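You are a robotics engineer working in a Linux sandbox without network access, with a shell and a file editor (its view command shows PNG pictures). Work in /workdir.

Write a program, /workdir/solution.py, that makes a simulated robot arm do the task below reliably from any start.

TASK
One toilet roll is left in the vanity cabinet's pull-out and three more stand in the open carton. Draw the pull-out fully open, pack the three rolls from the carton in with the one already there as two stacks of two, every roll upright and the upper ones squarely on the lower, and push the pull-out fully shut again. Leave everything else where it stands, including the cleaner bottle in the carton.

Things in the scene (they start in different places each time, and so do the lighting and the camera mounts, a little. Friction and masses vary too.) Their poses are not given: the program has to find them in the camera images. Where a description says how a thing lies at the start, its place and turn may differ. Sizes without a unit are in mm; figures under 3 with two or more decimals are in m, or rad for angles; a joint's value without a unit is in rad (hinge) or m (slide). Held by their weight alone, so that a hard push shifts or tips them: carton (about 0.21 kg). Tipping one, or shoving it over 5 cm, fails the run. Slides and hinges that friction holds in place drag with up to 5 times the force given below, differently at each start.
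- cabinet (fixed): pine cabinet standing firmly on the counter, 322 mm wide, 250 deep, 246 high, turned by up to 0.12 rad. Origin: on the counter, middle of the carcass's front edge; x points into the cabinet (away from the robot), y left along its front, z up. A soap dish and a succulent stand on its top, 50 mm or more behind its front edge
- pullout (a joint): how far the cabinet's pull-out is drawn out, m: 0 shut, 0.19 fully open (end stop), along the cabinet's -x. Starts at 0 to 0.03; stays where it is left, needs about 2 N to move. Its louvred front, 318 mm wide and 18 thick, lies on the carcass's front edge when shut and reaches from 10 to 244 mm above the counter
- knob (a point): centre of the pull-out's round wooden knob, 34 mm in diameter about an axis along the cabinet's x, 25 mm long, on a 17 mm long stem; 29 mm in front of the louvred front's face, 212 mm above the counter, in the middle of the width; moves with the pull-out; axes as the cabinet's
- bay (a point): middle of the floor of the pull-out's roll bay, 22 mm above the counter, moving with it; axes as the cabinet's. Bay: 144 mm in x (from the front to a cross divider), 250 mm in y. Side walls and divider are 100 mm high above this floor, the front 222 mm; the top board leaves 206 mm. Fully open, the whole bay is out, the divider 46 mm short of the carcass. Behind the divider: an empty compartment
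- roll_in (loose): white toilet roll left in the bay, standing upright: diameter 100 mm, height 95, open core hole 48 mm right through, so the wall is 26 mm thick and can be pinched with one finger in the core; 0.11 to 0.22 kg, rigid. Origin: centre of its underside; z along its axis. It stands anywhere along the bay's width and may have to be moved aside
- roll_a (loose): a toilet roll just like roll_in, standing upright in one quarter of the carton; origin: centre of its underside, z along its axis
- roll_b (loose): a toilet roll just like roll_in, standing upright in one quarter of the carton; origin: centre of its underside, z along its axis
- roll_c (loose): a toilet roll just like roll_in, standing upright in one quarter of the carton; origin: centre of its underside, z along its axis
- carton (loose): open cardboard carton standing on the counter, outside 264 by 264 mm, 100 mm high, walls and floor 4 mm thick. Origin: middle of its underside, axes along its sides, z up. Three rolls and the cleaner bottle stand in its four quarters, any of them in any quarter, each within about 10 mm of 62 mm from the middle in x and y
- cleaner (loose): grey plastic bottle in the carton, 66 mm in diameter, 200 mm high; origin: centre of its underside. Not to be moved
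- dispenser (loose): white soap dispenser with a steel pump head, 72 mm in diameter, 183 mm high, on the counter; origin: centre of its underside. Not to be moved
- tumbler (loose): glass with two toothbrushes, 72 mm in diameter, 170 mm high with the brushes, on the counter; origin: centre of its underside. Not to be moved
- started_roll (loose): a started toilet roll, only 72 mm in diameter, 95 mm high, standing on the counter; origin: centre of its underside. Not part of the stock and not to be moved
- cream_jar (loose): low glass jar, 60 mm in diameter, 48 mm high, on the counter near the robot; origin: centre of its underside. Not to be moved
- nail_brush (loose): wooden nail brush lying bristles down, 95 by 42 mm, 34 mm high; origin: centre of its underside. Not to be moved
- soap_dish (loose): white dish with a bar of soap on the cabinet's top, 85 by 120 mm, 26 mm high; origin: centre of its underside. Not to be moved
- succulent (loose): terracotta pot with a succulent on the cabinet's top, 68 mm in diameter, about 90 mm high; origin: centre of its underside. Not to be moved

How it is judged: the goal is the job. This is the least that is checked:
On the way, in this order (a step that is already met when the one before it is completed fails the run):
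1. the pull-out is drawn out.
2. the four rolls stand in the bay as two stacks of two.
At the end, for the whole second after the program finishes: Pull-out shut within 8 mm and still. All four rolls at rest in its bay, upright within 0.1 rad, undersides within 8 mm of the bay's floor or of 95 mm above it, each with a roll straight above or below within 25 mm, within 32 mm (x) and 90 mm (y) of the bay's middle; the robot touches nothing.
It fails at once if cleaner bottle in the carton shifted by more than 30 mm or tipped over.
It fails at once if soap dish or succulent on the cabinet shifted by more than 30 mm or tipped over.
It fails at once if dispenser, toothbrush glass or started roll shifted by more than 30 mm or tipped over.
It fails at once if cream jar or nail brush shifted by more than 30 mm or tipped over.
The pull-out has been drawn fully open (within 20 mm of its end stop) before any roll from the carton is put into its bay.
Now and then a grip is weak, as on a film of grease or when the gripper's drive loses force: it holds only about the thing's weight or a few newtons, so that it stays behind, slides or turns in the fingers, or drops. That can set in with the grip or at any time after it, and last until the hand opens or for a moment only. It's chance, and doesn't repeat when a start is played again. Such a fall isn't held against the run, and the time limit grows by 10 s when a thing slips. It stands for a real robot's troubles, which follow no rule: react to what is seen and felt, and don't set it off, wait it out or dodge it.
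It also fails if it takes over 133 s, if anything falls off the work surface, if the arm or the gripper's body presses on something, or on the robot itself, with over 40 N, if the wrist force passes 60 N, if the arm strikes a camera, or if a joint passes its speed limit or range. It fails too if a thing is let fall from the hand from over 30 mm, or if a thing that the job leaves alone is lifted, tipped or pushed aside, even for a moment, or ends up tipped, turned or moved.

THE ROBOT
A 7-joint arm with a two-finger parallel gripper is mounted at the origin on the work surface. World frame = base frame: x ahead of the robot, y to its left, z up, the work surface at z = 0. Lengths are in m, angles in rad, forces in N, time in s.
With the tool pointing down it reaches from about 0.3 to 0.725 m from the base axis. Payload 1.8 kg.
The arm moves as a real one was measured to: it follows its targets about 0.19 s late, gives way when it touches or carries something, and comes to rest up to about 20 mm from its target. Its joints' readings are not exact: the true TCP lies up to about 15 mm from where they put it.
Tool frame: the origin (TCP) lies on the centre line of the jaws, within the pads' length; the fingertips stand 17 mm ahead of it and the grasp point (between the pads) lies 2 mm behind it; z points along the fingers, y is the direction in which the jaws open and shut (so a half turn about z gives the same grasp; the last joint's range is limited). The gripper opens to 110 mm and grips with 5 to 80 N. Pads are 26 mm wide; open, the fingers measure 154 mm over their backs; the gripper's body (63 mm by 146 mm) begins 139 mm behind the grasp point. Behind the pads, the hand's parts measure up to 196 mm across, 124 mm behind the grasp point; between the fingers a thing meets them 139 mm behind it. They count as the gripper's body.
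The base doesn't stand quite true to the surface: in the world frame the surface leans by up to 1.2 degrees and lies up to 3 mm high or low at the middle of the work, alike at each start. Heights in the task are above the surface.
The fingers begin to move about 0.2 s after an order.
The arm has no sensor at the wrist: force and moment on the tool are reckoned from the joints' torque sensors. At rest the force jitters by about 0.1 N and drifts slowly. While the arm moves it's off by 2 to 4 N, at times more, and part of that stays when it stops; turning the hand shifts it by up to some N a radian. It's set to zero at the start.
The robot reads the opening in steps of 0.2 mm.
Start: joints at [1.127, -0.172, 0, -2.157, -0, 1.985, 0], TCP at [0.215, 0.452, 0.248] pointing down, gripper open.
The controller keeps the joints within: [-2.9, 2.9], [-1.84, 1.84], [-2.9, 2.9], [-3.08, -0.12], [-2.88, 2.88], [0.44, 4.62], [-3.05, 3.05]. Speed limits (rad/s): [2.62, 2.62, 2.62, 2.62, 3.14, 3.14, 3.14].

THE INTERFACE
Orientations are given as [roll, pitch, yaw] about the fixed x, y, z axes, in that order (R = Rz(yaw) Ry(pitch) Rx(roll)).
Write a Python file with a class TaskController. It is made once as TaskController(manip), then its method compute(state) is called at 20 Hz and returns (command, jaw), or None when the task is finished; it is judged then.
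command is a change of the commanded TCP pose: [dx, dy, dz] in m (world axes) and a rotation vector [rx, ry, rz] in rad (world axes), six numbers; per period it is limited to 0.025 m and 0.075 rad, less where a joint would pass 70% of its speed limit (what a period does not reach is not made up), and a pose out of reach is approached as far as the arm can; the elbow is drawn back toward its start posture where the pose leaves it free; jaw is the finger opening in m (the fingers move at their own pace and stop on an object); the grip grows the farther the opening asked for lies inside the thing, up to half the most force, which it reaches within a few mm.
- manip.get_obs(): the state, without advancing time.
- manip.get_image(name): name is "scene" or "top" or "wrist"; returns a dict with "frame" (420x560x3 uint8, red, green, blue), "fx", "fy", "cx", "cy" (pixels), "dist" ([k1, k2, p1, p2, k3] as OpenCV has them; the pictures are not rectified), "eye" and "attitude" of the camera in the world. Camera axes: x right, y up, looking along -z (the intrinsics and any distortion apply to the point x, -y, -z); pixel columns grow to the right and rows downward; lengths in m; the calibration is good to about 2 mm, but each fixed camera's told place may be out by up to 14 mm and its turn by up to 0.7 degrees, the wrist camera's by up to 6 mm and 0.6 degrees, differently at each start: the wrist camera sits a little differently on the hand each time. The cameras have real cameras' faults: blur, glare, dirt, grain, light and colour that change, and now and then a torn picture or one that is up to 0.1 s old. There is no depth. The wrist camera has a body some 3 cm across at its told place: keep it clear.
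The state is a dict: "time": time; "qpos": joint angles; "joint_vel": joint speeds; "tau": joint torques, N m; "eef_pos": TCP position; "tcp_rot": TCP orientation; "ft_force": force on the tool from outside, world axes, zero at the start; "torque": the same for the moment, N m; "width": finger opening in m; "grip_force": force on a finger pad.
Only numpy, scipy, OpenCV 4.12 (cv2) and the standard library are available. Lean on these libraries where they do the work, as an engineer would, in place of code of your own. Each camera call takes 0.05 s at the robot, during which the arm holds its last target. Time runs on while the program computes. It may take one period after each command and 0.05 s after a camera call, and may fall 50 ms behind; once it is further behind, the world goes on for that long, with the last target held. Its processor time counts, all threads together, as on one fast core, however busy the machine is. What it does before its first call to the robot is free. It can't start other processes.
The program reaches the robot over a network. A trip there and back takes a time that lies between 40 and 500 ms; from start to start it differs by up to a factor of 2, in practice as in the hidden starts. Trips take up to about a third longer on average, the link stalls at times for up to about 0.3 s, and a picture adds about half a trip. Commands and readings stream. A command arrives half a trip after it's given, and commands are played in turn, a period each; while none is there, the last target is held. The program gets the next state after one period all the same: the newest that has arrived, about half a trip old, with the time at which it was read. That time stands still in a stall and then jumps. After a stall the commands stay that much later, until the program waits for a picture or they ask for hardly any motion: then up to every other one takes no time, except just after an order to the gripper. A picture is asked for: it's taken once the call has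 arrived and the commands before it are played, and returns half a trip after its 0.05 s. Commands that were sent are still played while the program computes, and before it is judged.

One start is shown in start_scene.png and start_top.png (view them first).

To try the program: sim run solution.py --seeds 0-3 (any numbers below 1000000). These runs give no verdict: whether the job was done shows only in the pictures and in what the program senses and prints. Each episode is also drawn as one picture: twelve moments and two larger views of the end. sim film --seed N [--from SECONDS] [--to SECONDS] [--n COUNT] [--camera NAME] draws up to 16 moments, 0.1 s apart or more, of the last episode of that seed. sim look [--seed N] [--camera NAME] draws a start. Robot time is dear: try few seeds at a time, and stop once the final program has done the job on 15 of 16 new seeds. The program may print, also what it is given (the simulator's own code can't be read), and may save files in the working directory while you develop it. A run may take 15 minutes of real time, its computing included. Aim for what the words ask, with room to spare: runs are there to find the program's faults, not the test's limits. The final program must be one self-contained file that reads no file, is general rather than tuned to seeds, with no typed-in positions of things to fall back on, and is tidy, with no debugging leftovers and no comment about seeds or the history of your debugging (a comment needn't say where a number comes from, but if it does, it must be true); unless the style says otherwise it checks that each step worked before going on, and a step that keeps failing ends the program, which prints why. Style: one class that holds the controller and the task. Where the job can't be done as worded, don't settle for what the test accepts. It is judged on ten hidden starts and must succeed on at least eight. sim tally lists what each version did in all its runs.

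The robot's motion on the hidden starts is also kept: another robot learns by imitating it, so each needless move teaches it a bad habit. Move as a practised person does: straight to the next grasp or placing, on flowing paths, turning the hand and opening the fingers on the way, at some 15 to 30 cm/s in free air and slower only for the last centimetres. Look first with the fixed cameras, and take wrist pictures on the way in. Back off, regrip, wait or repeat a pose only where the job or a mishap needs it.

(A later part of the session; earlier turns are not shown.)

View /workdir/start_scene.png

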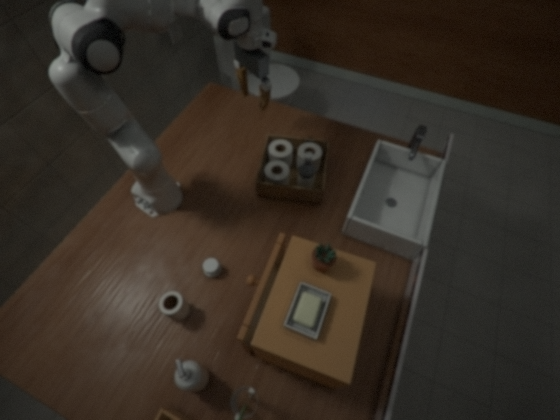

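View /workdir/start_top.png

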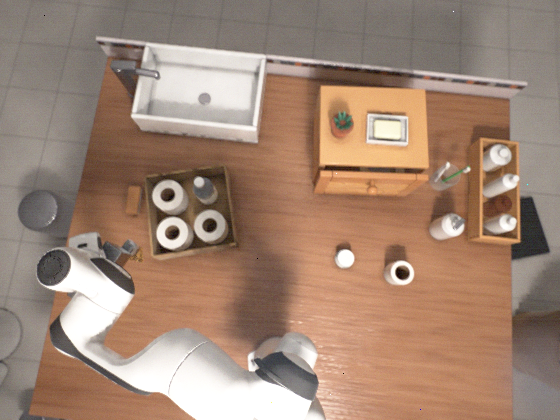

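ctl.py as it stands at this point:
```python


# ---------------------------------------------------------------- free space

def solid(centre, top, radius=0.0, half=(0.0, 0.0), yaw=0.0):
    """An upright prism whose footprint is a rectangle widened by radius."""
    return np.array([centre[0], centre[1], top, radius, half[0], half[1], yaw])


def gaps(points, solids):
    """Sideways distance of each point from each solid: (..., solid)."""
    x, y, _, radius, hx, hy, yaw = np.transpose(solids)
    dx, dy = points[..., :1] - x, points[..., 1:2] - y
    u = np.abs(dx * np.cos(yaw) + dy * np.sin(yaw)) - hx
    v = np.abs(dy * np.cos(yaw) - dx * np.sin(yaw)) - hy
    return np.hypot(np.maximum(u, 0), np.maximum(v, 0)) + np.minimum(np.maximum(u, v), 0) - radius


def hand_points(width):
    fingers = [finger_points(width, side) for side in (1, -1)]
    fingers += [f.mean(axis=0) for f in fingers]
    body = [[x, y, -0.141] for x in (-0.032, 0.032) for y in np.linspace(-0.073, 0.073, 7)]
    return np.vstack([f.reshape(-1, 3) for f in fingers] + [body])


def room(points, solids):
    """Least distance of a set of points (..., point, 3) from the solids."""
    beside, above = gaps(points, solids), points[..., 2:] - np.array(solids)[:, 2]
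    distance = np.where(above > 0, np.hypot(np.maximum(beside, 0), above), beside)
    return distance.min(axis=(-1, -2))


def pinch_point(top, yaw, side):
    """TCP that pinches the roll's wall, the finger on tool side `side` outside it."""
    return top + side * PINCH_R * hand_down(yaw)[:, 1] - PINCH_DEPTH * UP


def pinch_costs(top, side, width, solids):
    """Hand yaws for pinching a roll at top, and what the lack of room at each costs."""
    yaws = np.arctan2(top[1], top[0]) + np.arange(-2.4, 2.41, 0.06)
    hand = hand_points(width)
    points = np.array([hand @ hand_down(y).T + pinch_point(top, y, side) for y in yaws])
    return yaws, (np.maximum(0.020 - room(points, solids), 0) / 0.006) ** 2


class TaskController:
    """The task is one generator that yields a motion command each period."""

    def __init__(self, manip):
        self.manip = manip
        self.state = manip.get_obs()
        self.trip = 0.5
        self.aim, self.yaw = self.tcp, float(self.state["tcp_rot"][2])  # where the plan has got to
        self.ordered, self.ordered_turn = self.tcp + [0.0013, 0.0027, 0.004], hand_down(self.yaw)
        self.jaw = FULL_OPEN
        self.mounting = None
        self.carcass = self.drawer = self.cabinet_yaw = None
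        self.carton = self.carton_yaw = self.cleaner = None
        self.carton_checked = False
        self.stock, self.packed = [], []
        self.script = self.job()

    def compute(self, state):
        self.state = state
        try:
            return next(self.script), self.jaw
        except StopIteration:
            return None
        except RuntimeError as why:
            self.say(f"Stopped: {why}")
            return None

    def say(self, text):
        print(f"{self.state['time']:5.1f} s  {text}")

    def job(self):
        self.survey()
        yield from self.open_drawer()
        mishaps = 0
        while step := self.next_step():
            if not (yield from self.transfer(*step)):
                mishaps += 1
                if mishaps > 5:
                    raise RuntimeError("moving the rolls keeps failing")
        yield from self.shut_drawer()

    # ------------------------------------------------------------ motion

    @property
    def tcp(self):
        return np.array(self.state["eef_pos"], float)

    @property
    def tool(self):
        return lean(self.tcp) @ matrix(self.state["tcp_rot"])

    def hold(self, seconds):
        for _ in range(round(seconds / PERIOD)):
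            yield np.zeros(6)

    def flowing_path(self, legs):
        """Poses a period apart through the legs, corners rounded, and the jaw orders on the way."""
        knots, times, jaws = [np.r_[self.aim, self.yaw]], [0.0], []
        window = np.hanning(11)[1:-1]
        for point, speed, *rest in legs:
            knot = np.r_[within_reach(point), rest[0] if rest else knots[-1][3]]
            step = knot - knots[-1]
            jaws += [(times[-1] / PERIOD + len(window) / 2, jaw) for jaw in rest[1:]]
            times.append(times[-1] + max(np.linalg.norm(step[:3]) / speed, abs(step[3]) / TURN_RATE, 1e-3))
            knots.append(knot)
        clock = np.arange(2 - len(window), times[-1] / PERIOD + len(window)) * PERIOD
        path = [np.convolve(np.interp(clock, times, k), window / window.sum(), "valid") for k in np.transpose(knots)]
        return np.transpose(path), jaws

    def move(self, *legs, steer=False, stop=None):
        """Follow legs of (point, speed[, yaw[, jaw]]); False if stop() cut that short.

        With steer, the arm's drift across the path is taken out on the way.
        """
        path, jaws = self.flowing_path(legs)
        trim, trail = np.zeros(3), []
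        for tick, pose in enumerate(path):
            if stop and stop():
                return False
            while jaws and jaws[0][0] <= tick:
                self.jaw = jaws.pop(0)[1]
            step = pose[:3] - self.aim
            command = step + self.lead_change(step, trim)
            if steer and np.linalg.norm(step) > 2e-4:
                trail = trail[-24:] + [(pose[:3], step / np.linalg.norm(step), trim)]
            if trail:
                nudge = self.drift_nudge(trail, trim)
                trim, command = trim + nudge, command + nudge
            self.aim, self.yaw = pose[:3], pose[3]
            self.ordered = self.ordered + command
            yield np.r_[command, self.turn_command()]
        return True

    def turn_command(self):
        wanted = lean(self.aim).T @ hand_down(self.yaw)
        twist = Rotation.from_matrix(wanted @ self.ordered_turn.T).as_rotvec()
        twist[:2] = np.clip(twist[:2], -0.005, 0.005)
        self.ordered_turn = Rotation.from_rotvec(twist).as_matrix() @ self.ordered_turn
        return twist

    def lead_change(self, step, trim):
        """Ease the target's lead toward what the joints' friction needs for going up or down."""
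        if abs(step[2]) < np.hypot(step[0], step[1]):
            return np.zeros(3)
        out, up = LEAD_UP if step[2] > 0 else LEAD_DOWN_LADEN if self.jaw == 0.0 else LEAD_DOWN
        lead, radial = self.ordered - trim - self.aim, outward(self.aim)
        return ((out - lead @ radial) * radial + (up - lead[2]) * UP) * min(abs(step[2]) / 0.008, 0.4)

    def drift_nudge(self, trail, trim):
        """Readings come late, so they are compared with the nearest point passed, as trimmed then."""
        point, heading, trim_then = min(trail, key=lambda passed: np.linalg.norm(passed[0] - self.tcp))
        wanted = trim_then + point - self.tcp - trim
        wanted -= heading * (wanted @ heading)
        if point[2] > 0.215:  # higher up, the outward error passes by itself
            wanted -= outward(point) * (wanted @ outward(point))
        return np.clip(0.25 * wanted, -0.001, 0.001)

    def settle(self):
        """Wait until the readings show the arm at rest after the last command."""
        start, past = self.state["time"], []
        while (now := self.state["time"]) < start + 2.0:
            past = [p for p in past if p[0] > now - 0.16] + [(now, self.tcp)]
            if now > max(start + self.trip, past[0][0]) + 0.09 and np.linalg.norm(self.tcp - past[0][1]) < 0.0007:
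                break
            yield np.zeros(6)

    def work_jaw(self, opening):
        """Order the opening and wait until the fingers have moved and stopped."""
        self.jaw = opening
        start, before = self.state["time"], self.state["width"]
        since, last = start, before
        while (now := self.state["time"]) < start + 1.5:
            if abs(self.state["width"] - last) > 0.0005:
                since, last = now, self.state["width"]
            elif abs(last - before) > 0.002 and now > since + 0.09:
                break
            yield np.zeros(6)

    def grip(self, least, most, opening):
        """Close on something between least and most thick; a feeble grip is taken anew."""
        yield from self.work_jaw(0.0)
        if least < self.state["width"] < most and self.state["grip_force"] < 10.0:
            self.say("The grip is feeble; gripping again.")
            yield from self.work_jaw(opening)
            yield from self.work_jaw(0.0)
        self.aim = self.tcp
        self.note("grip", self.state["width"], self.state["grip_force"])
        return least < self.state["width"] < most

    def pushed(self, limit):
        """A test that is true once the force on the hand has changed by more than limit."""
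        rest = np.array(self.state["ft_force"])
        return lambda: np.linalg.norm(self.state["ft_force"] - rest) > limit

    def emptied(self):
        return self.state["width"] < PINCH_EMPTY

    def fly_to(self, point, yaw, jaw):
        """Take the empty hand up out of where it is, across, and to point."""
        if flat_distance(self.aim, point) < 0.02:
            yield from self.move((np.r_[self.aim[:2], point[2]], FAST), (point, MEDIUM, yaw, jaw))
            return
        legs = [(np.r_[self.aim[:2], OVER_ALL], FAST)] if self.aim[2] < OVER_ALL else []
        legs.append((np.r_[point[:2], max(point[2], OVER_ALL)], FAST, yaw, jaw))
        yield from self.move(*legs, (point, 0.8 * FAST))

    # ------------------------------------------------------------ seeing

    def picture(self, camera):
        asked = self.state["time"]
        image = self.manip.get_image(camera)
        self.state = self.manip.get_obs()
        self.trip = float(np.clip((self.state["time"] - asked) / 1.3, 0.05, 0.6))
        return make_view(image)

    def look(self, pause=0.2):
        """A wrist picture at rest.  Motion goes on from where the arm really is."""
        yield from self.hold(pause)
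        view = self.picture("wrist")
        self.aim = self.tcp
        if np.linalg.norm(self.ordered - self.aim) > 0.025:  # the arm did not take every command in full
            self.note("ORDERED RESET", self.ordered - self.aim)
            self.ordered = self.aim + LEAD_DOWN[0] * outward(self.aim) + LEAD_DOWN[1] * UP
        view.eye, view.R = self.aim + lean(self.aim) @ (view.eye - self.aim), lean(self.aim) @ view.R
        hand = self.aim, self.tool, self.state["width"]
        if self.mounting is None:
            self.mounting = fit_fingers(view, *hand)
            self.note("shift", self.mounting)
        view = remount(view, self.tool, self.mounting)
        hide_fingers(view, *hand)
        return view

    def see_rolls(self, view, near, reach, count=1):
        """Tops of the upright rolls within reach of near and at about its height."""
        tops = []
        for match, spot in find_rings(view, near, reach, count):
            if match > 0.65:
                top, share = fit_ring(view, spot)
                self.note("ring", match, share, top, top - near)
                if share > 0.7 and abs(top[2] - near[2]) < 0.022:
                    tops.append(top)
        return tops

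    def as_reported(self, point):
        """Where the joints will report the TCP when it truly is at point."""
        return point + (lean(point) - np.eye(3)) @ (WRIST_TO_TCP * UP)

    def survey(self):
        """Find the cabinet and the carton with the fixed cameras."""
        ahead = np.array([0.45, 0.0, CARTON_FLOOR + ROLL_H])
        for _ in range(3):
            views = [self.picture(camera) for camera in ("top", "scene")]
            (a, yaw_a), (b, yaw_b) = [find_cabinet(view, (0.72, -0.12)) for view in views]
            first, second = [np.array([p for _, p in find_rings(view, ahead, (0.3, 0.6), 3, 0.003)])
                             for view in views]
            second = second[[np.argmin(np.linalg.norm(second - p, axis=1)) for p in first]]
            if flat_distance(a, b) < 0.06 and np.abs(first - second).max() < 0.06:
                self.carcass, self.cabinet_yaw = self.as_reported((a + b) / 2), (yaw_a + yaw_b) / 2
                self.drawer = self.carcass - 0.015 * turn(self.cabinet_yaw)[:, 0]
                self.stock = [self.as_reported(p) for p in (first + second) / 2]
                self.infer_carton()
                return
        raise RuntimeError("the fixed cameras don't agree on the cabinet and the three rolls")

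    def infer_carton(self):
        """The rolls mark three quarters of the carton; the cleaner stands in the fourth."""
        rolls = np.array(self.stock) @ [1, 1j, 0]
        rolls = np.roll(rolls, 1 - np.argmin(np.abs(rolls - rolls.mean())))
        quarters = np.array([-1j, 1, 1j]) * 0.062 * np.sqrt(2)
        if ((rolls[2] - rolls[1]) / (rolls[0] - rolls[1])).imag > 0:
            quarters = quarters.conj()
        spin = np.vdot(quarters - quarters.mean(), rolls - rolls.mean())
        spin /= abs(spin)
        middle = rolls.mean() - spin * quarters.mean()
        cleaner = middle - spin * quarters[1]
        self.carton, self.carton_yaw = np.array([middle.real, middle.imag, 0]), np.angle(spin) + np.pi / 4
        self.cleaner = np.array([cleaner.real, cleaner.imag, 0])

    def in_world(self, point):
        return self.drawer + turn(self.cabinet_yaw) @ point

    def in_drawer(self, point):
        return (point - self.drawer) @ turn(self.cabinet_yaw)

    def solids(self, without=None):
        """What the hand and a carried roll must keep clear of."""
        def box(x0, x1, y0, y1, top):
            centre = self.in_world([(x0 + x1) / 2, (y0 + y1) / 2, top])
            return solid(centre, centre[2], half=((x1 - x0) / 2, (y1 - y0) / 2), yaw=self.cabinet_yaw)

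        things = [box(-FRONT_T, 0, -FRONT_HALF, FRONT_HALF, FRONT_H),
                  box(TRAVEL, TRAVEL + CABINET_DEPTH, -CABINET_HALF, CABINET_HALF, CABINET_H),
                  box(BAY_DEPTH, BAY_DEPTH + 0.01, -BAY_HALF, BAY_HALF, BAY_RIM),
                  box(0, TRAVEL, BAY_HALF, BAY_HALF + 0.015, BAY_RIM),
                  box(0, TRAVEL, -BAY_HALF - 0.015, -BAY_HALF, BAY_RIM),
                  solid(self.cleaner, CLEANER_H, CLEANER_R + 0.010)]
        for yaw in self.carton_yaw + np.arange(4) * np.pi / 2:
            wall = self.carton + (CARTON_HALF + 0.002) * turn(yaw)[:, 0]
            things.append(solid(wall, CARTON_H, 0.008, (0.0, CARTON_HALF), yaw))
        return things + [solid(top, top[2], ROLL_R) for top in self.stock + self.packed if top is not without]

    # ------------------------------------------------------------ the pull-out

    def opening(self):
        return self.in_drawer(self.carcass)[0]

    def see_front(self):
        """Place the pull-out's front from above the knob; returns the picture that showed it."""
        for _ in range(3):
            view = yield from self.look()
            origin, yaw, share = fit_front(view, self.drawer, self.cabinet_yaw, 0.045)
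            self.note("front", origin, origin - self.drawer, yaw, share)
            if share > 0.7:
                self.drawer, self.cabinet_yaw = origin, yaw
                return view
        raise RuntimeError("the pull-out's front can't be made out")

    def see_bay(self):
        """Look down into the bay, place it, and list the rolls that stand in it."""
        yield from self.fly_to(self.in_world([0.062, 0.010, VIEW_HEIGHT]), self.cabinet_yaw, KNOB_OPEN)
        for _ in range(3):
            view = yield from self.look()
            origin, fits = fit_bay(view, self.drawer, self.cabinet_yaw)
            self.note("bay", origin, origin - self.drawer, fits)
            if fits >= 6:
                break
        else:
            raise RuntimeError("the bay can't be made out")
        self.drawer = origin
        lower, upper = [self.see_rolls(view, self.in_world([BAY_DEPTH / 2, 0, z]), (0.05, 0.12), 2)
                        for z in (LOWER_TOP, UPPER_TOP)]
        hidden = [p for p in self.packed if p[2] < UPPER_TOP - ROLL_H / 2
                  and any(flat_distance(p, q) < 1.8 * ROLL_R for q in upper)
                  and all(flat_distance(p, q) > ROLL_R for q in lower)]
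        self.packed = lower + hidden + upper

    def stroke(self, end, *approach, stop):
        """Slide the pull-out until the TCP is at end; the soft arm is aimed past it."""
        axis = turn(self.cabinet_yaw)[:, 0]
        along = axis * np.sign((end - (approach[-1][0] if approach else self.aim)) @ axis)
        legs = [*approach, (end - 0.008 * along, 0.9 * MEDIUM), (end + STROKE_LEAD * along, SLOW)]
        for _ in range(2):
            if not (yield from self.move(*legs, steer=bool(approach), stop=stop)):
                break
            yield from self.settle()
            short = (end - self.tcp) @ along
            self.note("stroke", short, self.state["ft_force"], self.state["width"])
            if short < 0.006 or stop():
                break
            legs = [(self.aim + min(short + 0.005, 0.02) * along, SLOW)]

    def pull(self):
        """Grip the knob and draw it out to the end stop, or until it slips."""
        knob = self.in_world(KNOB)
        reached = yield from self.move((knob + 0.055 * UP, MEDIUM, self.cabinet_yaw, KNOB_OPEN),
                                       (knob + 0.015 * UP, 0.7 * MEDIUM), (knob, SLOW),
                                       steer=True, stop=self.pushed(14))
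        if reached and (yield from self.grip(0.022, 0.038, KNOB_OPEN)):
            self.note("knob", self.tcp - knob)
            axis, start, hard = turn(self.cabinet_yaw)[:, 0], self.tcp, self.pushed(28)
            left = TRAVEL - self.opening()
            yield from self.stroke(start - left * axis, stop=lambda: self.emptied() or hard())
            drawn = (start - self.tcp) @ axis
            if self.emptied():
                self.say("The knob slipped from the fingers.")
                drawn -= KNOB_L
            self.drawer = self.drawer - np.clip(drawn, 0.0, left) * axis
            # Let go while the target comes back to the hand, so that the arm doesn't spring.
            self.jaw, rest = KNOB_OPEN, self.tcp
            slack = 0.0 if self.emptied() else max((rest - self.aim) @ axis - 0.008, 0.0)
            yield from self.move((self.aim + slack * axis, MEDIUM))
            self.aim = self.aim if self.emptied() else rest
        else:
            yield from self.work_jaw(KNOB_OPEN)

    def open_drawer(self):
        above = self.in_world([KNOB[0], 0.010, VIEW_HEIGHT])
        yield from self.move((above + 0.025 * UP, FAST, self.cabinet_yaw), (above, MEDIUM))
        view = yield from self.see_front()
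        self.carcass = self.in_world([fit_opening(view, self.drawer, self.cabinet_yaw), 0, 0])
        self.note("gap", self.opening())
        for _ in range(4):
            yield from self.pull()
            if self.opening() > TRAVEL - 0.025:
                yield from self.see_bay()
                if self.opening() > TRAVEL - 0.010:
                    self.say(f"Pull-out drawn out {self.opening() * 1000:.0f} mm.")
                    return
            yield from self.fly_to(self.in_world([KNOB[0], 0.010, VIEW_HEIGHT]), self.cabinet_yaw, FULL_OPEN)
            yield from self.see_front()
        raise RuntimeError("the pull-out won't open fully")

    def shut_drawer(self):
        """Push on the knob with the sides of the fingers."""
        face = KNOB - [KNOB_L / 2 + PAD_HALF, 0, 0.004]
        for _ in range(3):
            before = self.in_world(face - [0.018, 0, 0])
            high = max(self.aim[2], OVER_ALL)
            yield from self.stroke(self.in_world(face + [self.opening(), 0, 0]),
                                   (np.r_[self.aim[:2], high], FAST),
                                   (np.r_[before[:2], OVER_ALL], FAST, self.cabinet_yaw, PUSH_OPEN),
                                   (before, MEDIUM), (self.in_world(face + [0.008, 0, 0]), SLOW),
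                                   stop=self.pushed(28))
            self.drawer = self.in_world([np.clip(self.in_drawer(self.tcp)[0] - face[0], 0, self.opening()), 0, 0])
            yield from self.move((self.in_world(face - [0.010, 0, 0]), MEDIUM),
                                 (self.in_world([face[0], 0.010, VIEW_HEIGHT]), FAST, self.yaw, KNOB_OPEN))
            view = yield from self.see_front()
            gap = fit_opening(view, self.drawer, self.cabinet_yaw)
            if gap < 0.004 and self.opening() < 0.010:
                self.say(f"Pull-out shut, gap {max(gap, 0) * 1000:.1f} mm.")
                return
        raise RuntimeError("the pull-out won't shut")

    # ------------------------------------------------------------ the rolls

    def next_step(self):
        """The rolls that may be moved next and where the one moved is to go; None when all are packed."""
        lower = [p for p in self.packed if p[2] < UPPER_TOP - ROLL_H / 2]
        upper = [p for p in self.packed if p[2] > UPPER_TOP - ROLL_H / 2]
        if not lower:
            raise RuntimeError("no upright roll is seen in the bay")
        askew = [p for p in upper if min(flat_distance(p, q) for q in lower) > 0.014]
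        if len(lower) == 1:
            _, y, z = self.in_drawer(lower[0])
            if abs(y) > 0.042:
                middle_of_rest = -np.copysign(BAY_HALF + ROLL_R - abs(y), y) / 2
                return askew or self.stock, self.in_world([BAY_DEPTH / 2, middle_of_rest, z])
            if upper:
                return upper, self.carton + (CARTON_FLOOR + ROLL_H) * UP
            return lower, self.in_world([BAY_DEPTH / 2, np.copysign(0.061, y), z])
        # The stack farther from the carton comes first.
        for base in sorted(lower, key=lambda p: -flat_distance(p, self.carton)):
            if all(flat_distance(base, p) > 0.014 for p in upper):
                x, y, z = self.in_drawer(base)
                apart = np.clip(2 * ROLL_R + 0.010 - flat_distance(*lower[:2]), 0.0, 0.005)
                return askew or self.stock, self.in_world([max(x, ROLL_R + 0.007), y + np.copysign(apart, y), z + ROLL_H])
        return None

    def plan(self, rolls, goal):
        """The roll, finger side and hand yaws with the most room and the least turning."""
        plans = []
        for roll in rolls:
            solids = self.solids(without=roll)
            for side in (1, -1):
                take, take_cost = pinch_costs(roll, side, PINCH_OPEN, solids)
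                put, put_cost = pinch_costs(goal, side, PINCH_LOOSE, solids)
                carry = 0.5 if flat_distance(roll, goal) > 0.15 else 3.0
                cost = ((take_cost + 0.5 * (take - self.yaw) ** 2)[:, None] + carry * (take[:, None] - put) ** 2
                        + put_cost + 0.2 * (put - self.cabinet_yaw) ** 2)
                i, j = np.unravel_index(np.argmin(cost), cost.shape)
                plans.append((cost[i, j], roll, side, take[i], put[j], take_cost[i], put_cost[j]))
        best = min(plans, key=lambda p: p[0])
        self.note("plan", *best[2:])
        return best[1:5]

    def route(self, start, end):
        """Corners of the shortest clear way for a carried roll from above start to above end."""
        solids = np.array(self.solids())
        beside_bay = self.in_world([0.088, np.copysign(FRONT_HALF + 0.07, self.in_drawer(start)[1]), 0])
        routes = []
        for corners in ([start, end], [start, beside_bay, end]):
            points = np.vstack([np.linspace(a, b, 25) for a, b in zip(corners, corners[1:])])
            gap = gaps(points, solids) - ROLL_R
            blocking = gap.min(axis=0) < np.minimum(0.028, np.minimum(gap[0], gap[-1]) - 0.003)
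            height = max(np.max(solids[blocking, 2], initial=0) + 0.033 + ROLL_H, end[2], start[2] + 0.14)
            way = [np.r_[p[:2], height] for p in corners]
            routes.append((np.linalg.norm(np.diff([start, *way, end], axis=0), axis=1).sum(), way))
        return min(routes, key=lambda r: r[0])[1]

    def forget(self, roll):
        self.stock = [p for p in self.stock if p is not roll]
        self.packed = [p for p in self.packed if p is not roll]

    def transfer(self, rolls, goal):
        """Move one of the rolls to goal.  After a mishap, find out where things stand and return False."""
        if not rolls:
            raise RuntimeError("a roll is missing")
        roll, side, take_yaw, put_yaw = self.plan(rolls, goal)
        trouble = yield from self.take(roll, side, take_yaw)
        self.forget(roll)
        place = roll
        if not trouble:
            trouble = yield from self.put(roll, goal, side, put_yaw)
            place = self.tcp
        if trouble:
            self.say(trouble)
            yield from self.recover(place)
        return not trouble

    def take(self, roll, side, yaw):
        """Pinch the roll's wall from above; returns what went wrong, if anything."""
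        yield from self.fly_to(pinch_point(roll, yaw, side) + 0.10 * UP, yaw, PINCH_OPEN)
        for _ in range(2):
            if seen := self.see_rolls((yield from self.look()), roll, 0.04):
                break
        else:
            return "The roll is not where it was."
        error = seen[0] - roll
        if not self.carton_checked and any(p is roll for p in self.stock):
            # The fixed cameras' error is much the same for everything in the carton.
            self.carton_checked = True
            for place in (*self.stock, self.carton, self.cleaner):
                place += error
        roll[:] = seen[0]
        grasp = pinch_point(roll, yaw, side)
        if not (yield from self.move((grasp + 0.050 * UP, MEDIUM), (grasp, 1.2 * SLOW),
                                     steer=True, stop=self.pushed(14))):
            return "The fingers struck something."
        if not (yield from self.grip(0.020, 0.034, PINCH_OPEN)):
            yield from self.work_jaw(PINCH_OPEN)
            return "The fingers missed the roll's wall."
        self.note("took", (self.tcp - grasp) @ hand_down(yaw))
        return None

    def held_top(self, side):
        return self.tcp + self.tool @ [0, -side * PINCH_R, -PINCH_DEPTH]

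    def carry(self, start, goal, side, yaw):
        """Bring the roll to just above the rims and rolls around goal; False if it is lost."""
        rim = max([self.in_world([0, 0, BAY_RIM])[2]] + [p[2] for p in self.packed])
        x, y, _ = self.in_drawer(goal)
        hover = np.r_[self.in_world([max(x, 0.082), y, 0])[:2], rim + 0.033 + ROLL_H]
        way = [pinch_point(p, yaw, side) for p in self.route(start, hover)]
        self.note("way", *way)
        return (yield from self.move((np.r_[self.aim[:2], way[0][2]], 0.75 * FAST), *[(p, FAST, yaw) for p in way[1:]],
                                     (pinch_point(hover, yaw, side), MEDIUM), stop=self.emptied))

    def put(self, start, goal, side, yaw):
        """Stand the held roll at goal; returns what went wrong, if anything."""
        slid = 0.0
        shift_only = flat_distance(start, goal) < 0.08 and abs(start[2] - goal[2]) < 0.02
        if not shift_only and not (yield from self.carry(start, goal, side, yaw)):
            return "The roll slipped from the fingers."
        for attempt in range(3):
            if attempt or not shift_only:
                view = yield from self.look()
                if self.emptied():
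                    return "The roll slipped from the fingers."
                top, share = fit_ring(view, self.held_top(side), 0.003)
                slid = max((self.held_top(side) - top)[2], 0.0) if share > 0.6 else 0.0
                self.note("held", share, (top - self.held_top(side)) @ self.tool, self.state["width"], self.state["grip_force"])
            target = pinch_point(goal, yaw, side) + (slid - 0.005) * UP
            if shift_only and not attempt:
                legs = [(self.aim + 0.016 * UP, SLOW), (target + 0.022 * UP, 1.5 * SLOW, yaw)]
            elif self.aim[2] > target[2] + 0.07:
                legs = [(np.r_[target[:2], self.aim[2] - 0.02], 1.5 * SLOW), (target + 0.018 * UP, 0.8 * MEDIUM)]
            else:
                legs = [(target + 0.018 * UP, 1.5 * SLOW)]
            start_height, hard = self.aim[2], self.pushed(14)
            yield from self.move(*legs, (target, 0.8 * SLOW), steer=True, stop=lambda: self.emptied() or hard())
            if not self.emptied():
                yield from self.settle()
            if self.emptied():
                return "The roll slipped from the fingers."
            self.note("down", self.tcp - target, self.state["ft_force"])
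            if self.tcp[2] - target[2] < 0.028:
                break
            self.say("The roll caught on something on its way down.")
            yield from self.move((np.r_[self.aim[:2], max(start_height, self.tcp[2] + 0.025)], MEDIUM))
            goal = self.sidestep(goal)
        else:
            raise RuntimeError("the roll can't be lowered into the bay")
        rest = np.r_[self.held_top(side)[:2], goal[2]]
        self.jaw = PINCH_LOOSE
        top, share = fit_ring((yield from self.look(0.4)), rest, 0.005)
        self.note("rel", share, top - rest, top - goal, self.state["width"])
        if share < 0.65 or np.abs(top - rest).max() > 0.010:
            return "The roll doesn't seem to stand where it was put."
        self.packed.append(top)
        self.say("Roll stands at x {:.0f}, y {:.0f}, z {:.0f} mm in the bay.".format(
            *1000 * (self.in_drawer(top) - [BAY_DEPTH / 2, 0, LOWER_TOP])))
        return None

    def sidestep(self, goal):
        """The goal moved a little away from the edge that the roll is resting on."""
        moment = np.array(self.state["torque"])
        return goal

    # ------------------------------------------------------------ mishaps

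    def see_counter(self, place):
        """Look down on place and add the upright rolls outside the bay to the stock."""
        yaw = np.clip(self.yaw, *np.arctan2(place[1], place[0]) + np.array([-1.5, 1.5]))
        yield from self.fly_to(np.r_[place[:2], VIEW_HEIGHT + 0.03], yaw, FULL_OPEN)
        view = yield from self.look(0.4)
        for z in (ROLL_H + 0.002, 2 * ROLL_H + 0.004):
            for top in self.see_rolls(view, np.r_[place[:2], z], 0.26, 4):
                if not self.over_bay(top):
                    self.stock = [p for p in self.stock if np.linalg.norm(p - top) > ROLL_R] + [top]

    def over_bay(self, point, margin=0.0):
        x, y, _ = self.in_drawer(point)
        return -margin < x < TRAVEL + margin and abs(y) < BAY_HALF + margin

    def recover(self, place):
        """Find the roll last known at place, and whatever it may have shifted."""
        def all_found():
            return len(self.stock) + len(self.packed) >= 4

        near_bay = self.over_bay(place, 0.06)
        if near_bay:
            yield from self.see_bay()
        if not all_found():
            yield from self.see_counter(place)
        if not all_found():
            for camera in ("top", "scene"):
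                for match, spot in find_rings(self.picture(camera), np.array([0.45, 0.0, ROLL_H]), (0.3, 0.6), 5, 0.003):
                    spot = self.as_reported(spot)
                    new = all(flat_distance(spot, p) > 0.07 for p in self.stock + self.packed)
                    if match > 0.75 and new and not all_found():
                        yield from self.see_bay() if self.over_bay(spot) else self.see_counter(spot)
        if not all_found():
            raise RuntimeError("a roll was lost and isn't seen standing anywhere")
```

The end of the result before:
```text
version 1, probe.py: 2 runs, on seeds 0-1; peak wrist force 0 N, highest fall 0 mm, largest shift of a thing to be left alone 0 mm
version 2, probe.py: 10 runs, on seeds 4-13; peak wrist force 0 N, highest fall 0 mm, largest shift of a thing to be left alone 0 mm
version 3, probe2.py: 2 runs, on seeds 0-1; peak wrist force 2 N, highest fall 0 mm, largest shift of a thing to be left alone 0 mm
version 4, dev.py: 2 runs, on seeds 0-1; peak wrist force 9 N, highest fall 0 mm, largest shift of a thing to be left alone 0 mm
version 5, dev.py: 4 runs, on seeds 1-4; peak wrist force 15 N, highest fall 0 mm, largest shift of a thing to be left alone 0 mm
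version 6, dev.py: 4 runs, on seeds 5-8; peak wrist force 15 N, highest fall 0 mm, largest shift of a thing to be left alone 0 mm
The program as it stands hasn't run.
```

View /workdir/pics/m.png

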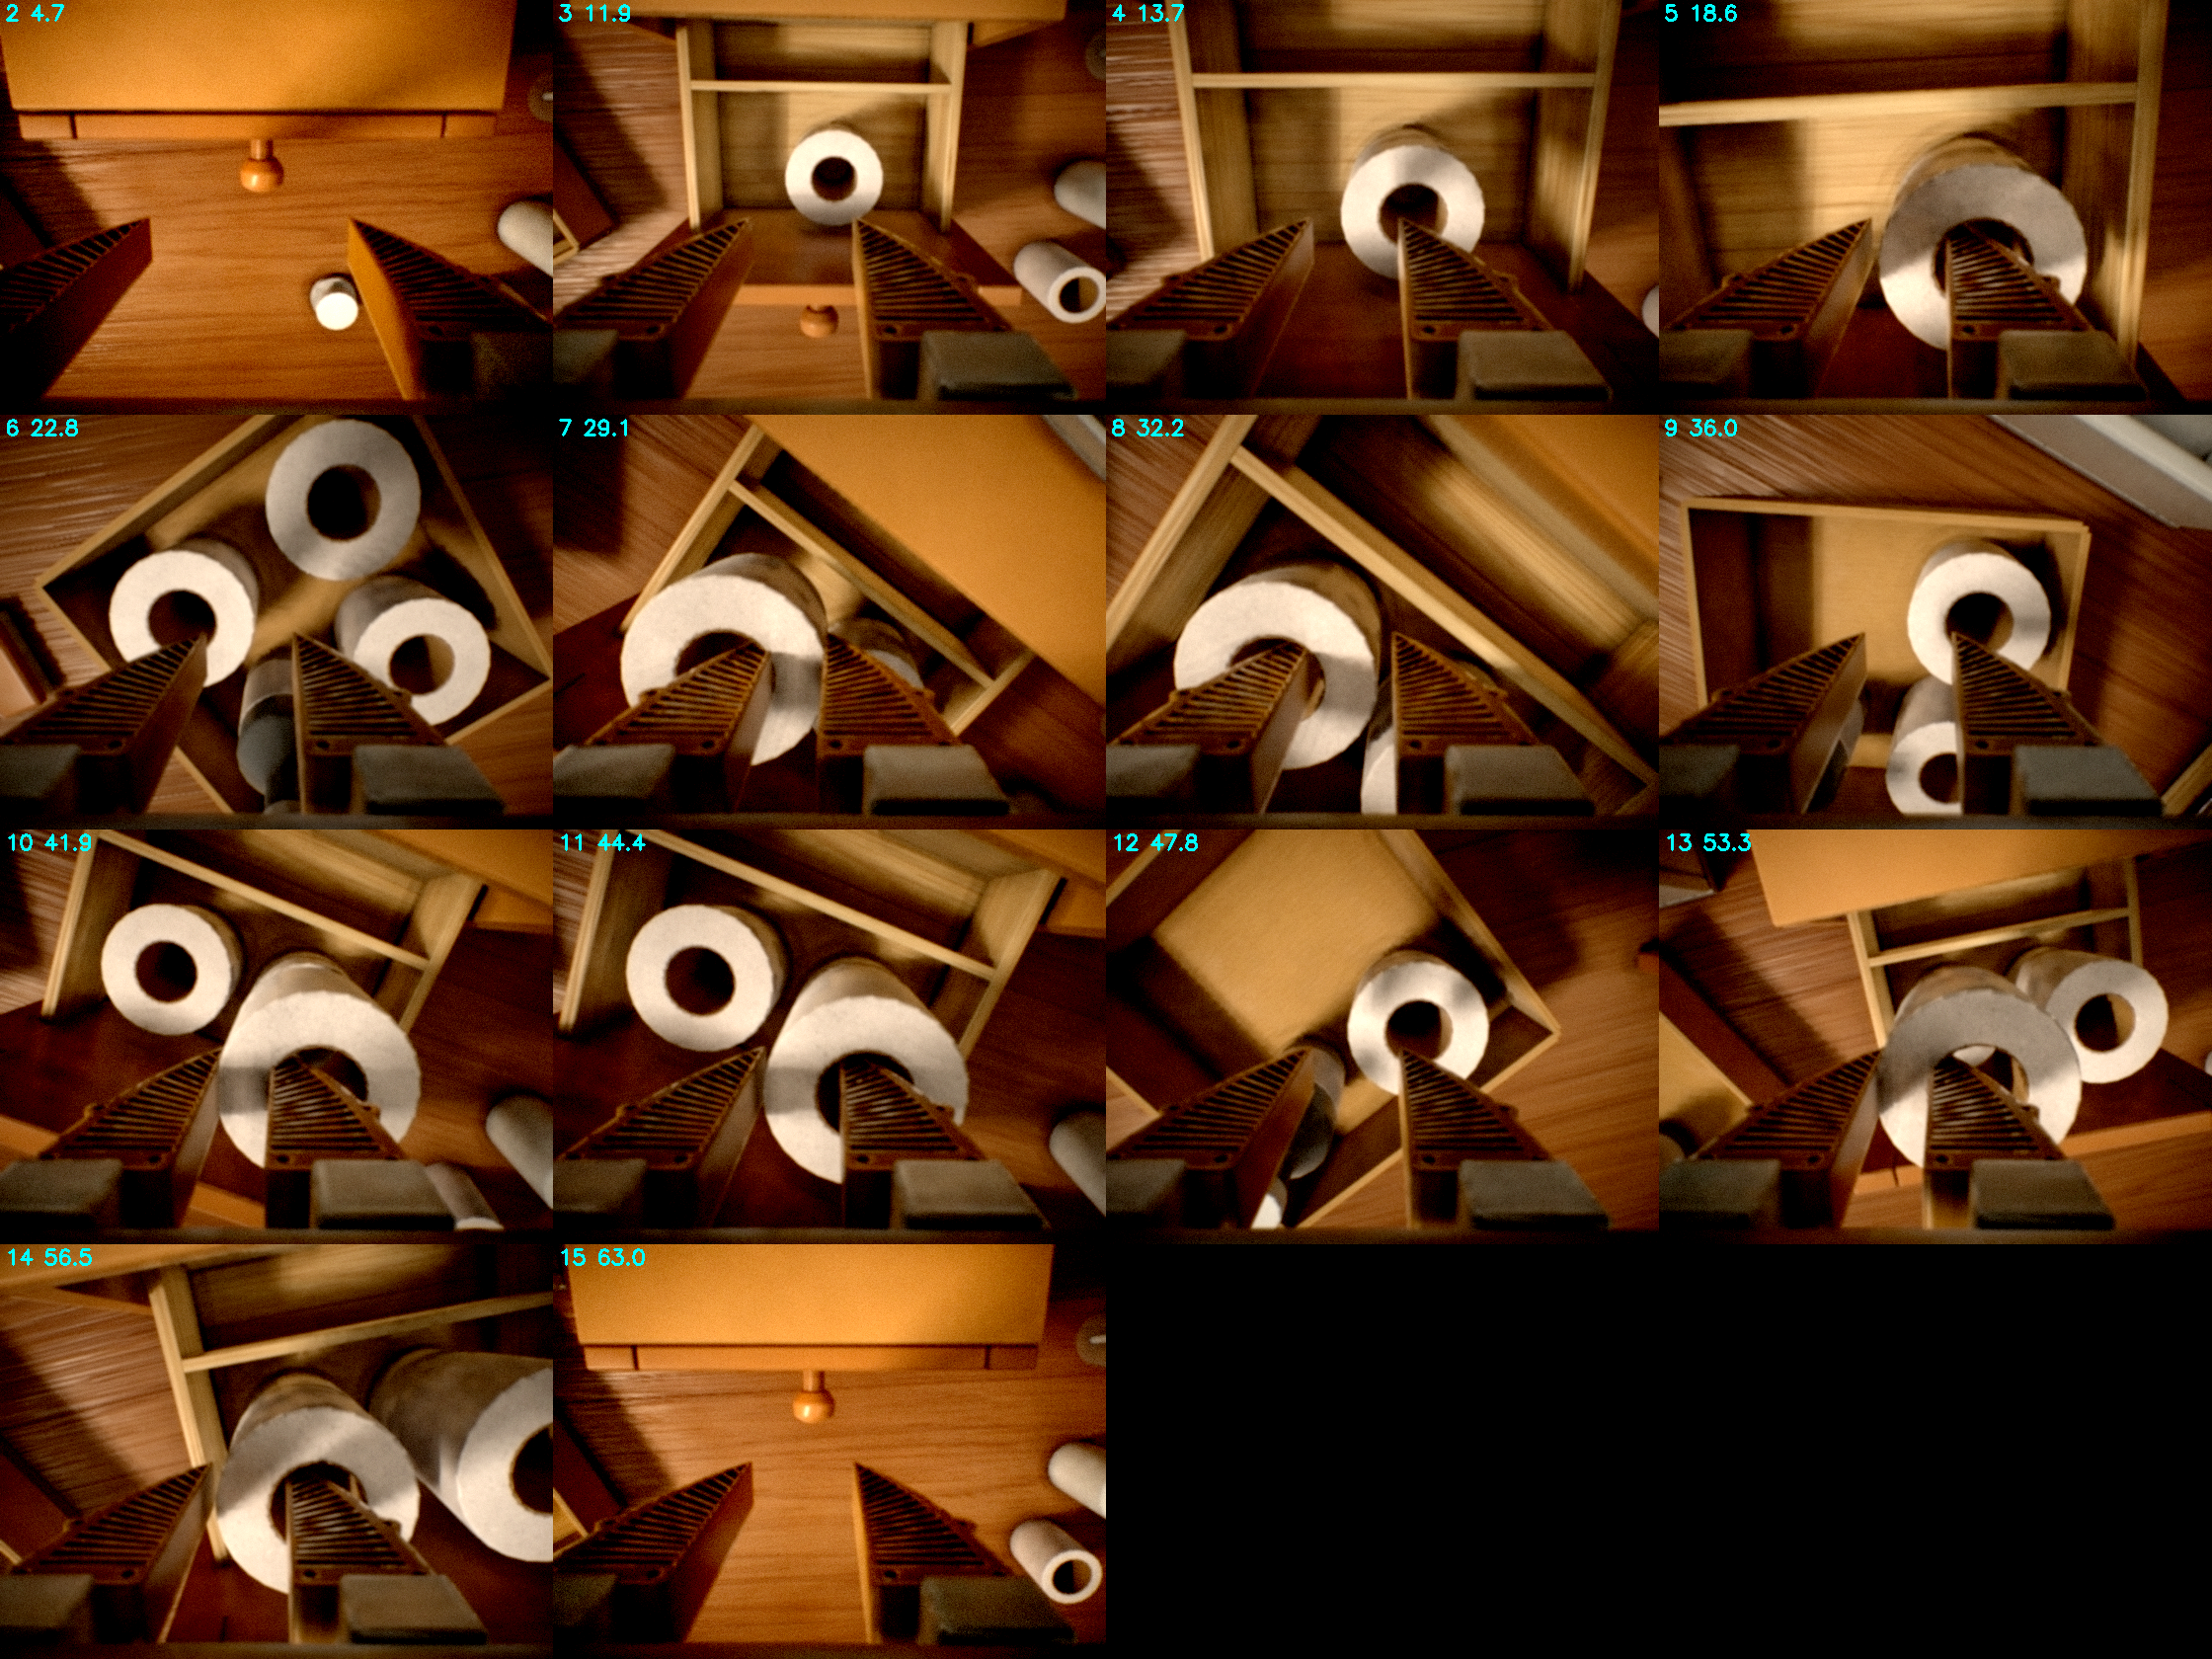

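```bash
cd /workdir; python3 - <<'E'
c=open('ctl.py').read()
a=c.index("    def sidestep");b=c.index("    # ------------------------------------------------------------ mishaps")
c=c[:a]+c[b:]
c=c.replace("            goal = self.sidestep(goal)\n","            goal = goal + (0.006, -0.012, 0.0)[attempt] * turn(self.cabinet_yaw)[:, 1]\n")
open('ctl.py','w').write(c)
E
cat > inj.py <<'E'

_Dbg = TaskController
class TaskController(_Dbg):
    """fault injection: loosen the jaw for a while"""
    def __init__(s, m):
        _Dbg.__init__(s, m); s.ng = 0; s.tg = None; s.pj = 1; s.tick = 0
    def compute(s, st):
        r = _Dbg.compute(s, st)
        if r is None: return r
        s.tick += 1
        if r[1] == 0 and s.pj != 0: s.tg = None; s.ng += 1
        s.pj = r[1]
        if r[1] == 0 and s.tg is None and st['grip_force'] > 10 and np.abs(r[0][:3]).max() > 1e-4: s.tg = s.tick
        if r[1] == 0 and s.tg is not None:
            dt = (s.tick - s.tg) * .05
            for n, t0, t1, j in FAULTS:
                if n == s.ng and t0 <= dt < t1:
                    if dt < t0 + .04: print('INJECT', n, t0)
                    return r[0], j
        return r
E
mk(){ (cat vis.py ctl.py dbg.py; echo "FAULTS=$1"; cat inj.py) > dev.py; }
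mk "[(1,.5,1.0,.036),(3,0,.7,.031),(5,1.7,2.3,.030)]"; sim run dev.py --seeds 9-11 | grep -v -E ' (way|plan|took|grip) '
```

```text
seed 9: ran (13.35 s, 0.48 s of it while the program computed)
  peaks (forces smoothed over 0.04 s; joint_speed as a share of its limit): {'wrist_N': 7.19, 'joint_speed': 0.3}
  printed:
    4.6 shift [ 0.0024 -0.0041 -0.0018 -0.0053]
    4.6 front [ 0.6378 -0.1484  0.0075] [-0.004  -0.0034  0.0077] 0.0699 0.7727
    4.6 gap 0.0235
    6.8 knob [ 0.0021 -0.0009 -0.0008]
    INJECT 1 0.5
      8.3 s  The knob slipped from the fingers.
    10.4 front [ 0.5263 -0.1475  0.0236] [-0.0145  0.0077  0.0161] 0.0238 0.5000
    11.1 front [ 0.5184 -0.1536  0.0194] [-0.0224  0.0016  0.0119] 0.0476 0.3636
    11.8 front [ 0.5272 -0.1801  0.0135] [-0.0136 -0.0249  0.006 ] 0.0211 0.4091
     11.8 s  Stopped: the pull-out's front can't be made out
    saved 212637
seed 10: ran (15.47 s, 0.48 s of it while the program computed)
  peaks (forces smoothed over 0.04 s; joint_speed as a share of its limit): {'wrist_N': 7.3, 'joint_speed': 0.32}
  printed:
    5.5 shift [ 0.0064  0.0038 -0.0058 -0.0021]
    5.5 front [ 0.6277 -0.2452  0.0069] [ 0.0057 -0.0077  0.0071] -0.0765 0.9091
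    5.5 gap 0.0170
    7.9 knob [ 0.0023 -0.0009 -0.0014]
    INJECT 1 0.5
      9.6 s  The knob slipped from the fingers.
    12.0 front [ 0.4931 -0.1908  0.0255] [-0.0356  0.0468  0.0186] -0.0347 0.6471
    13.0 front [ 0.4941 -0.2234  0.0234] [-0.0346  0.0142  0.0165] -0.0339 0.5714
    13.9 front [ 0.496  -0.2247  0.021 ] [-0.0327  0.0129  0.0141] -0.0557 0.6364
     13.9 s  Stopped: the pull-out's front can't be made out
    saved 234676
seed 11: ran (14.82 s, 0.47 s of it while the program computed)
  peaks (forces smoothed over 0.04 s; joint_speed as a share of its limit): {'wrist_N': 9.6, 'joint_speed': 0.28}
  printed:
    5.1 shift [ 0.0061 -0.0036 -0.0035 -0.001 ]
    5.1 front [ 0.5375 -0.2118  0.0037] [0.0285 0.0035 0.0039] -0.1121 0.9545
    5.1 gap 0.0055
    7.4 knob [ 0.0004  0.0008 -0.001 ]
    INJECT 1 0.5
      9.1 s  The knob slipped from the fingers.
    11.5 front [ 0.4145 -0.2183  0.0198] [-0.0313 -0.0169  0.0161] -0.0748 0.4091
    12.4 front [ 0.4149 -0.219   0.0196] [-0.0308 -0.0175  0.0159] -0.0735 0.4545
    13.3 front [ 0.4142 -0.2195  0.0179] [-0.0316 -0.018   0.0142] -0.0802 0.4545
     13.3 s  Stopped: the pull-out's front can't be made out
    saved 199769
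seed 9 drawn, picture: /workdir/pics/film_27_9.png
seed 10 drawn, picture: /workdir/pics/film_27_10.png
seed 11 drawn, picture: /workdir/pics/film_27_11.png
3 run
```

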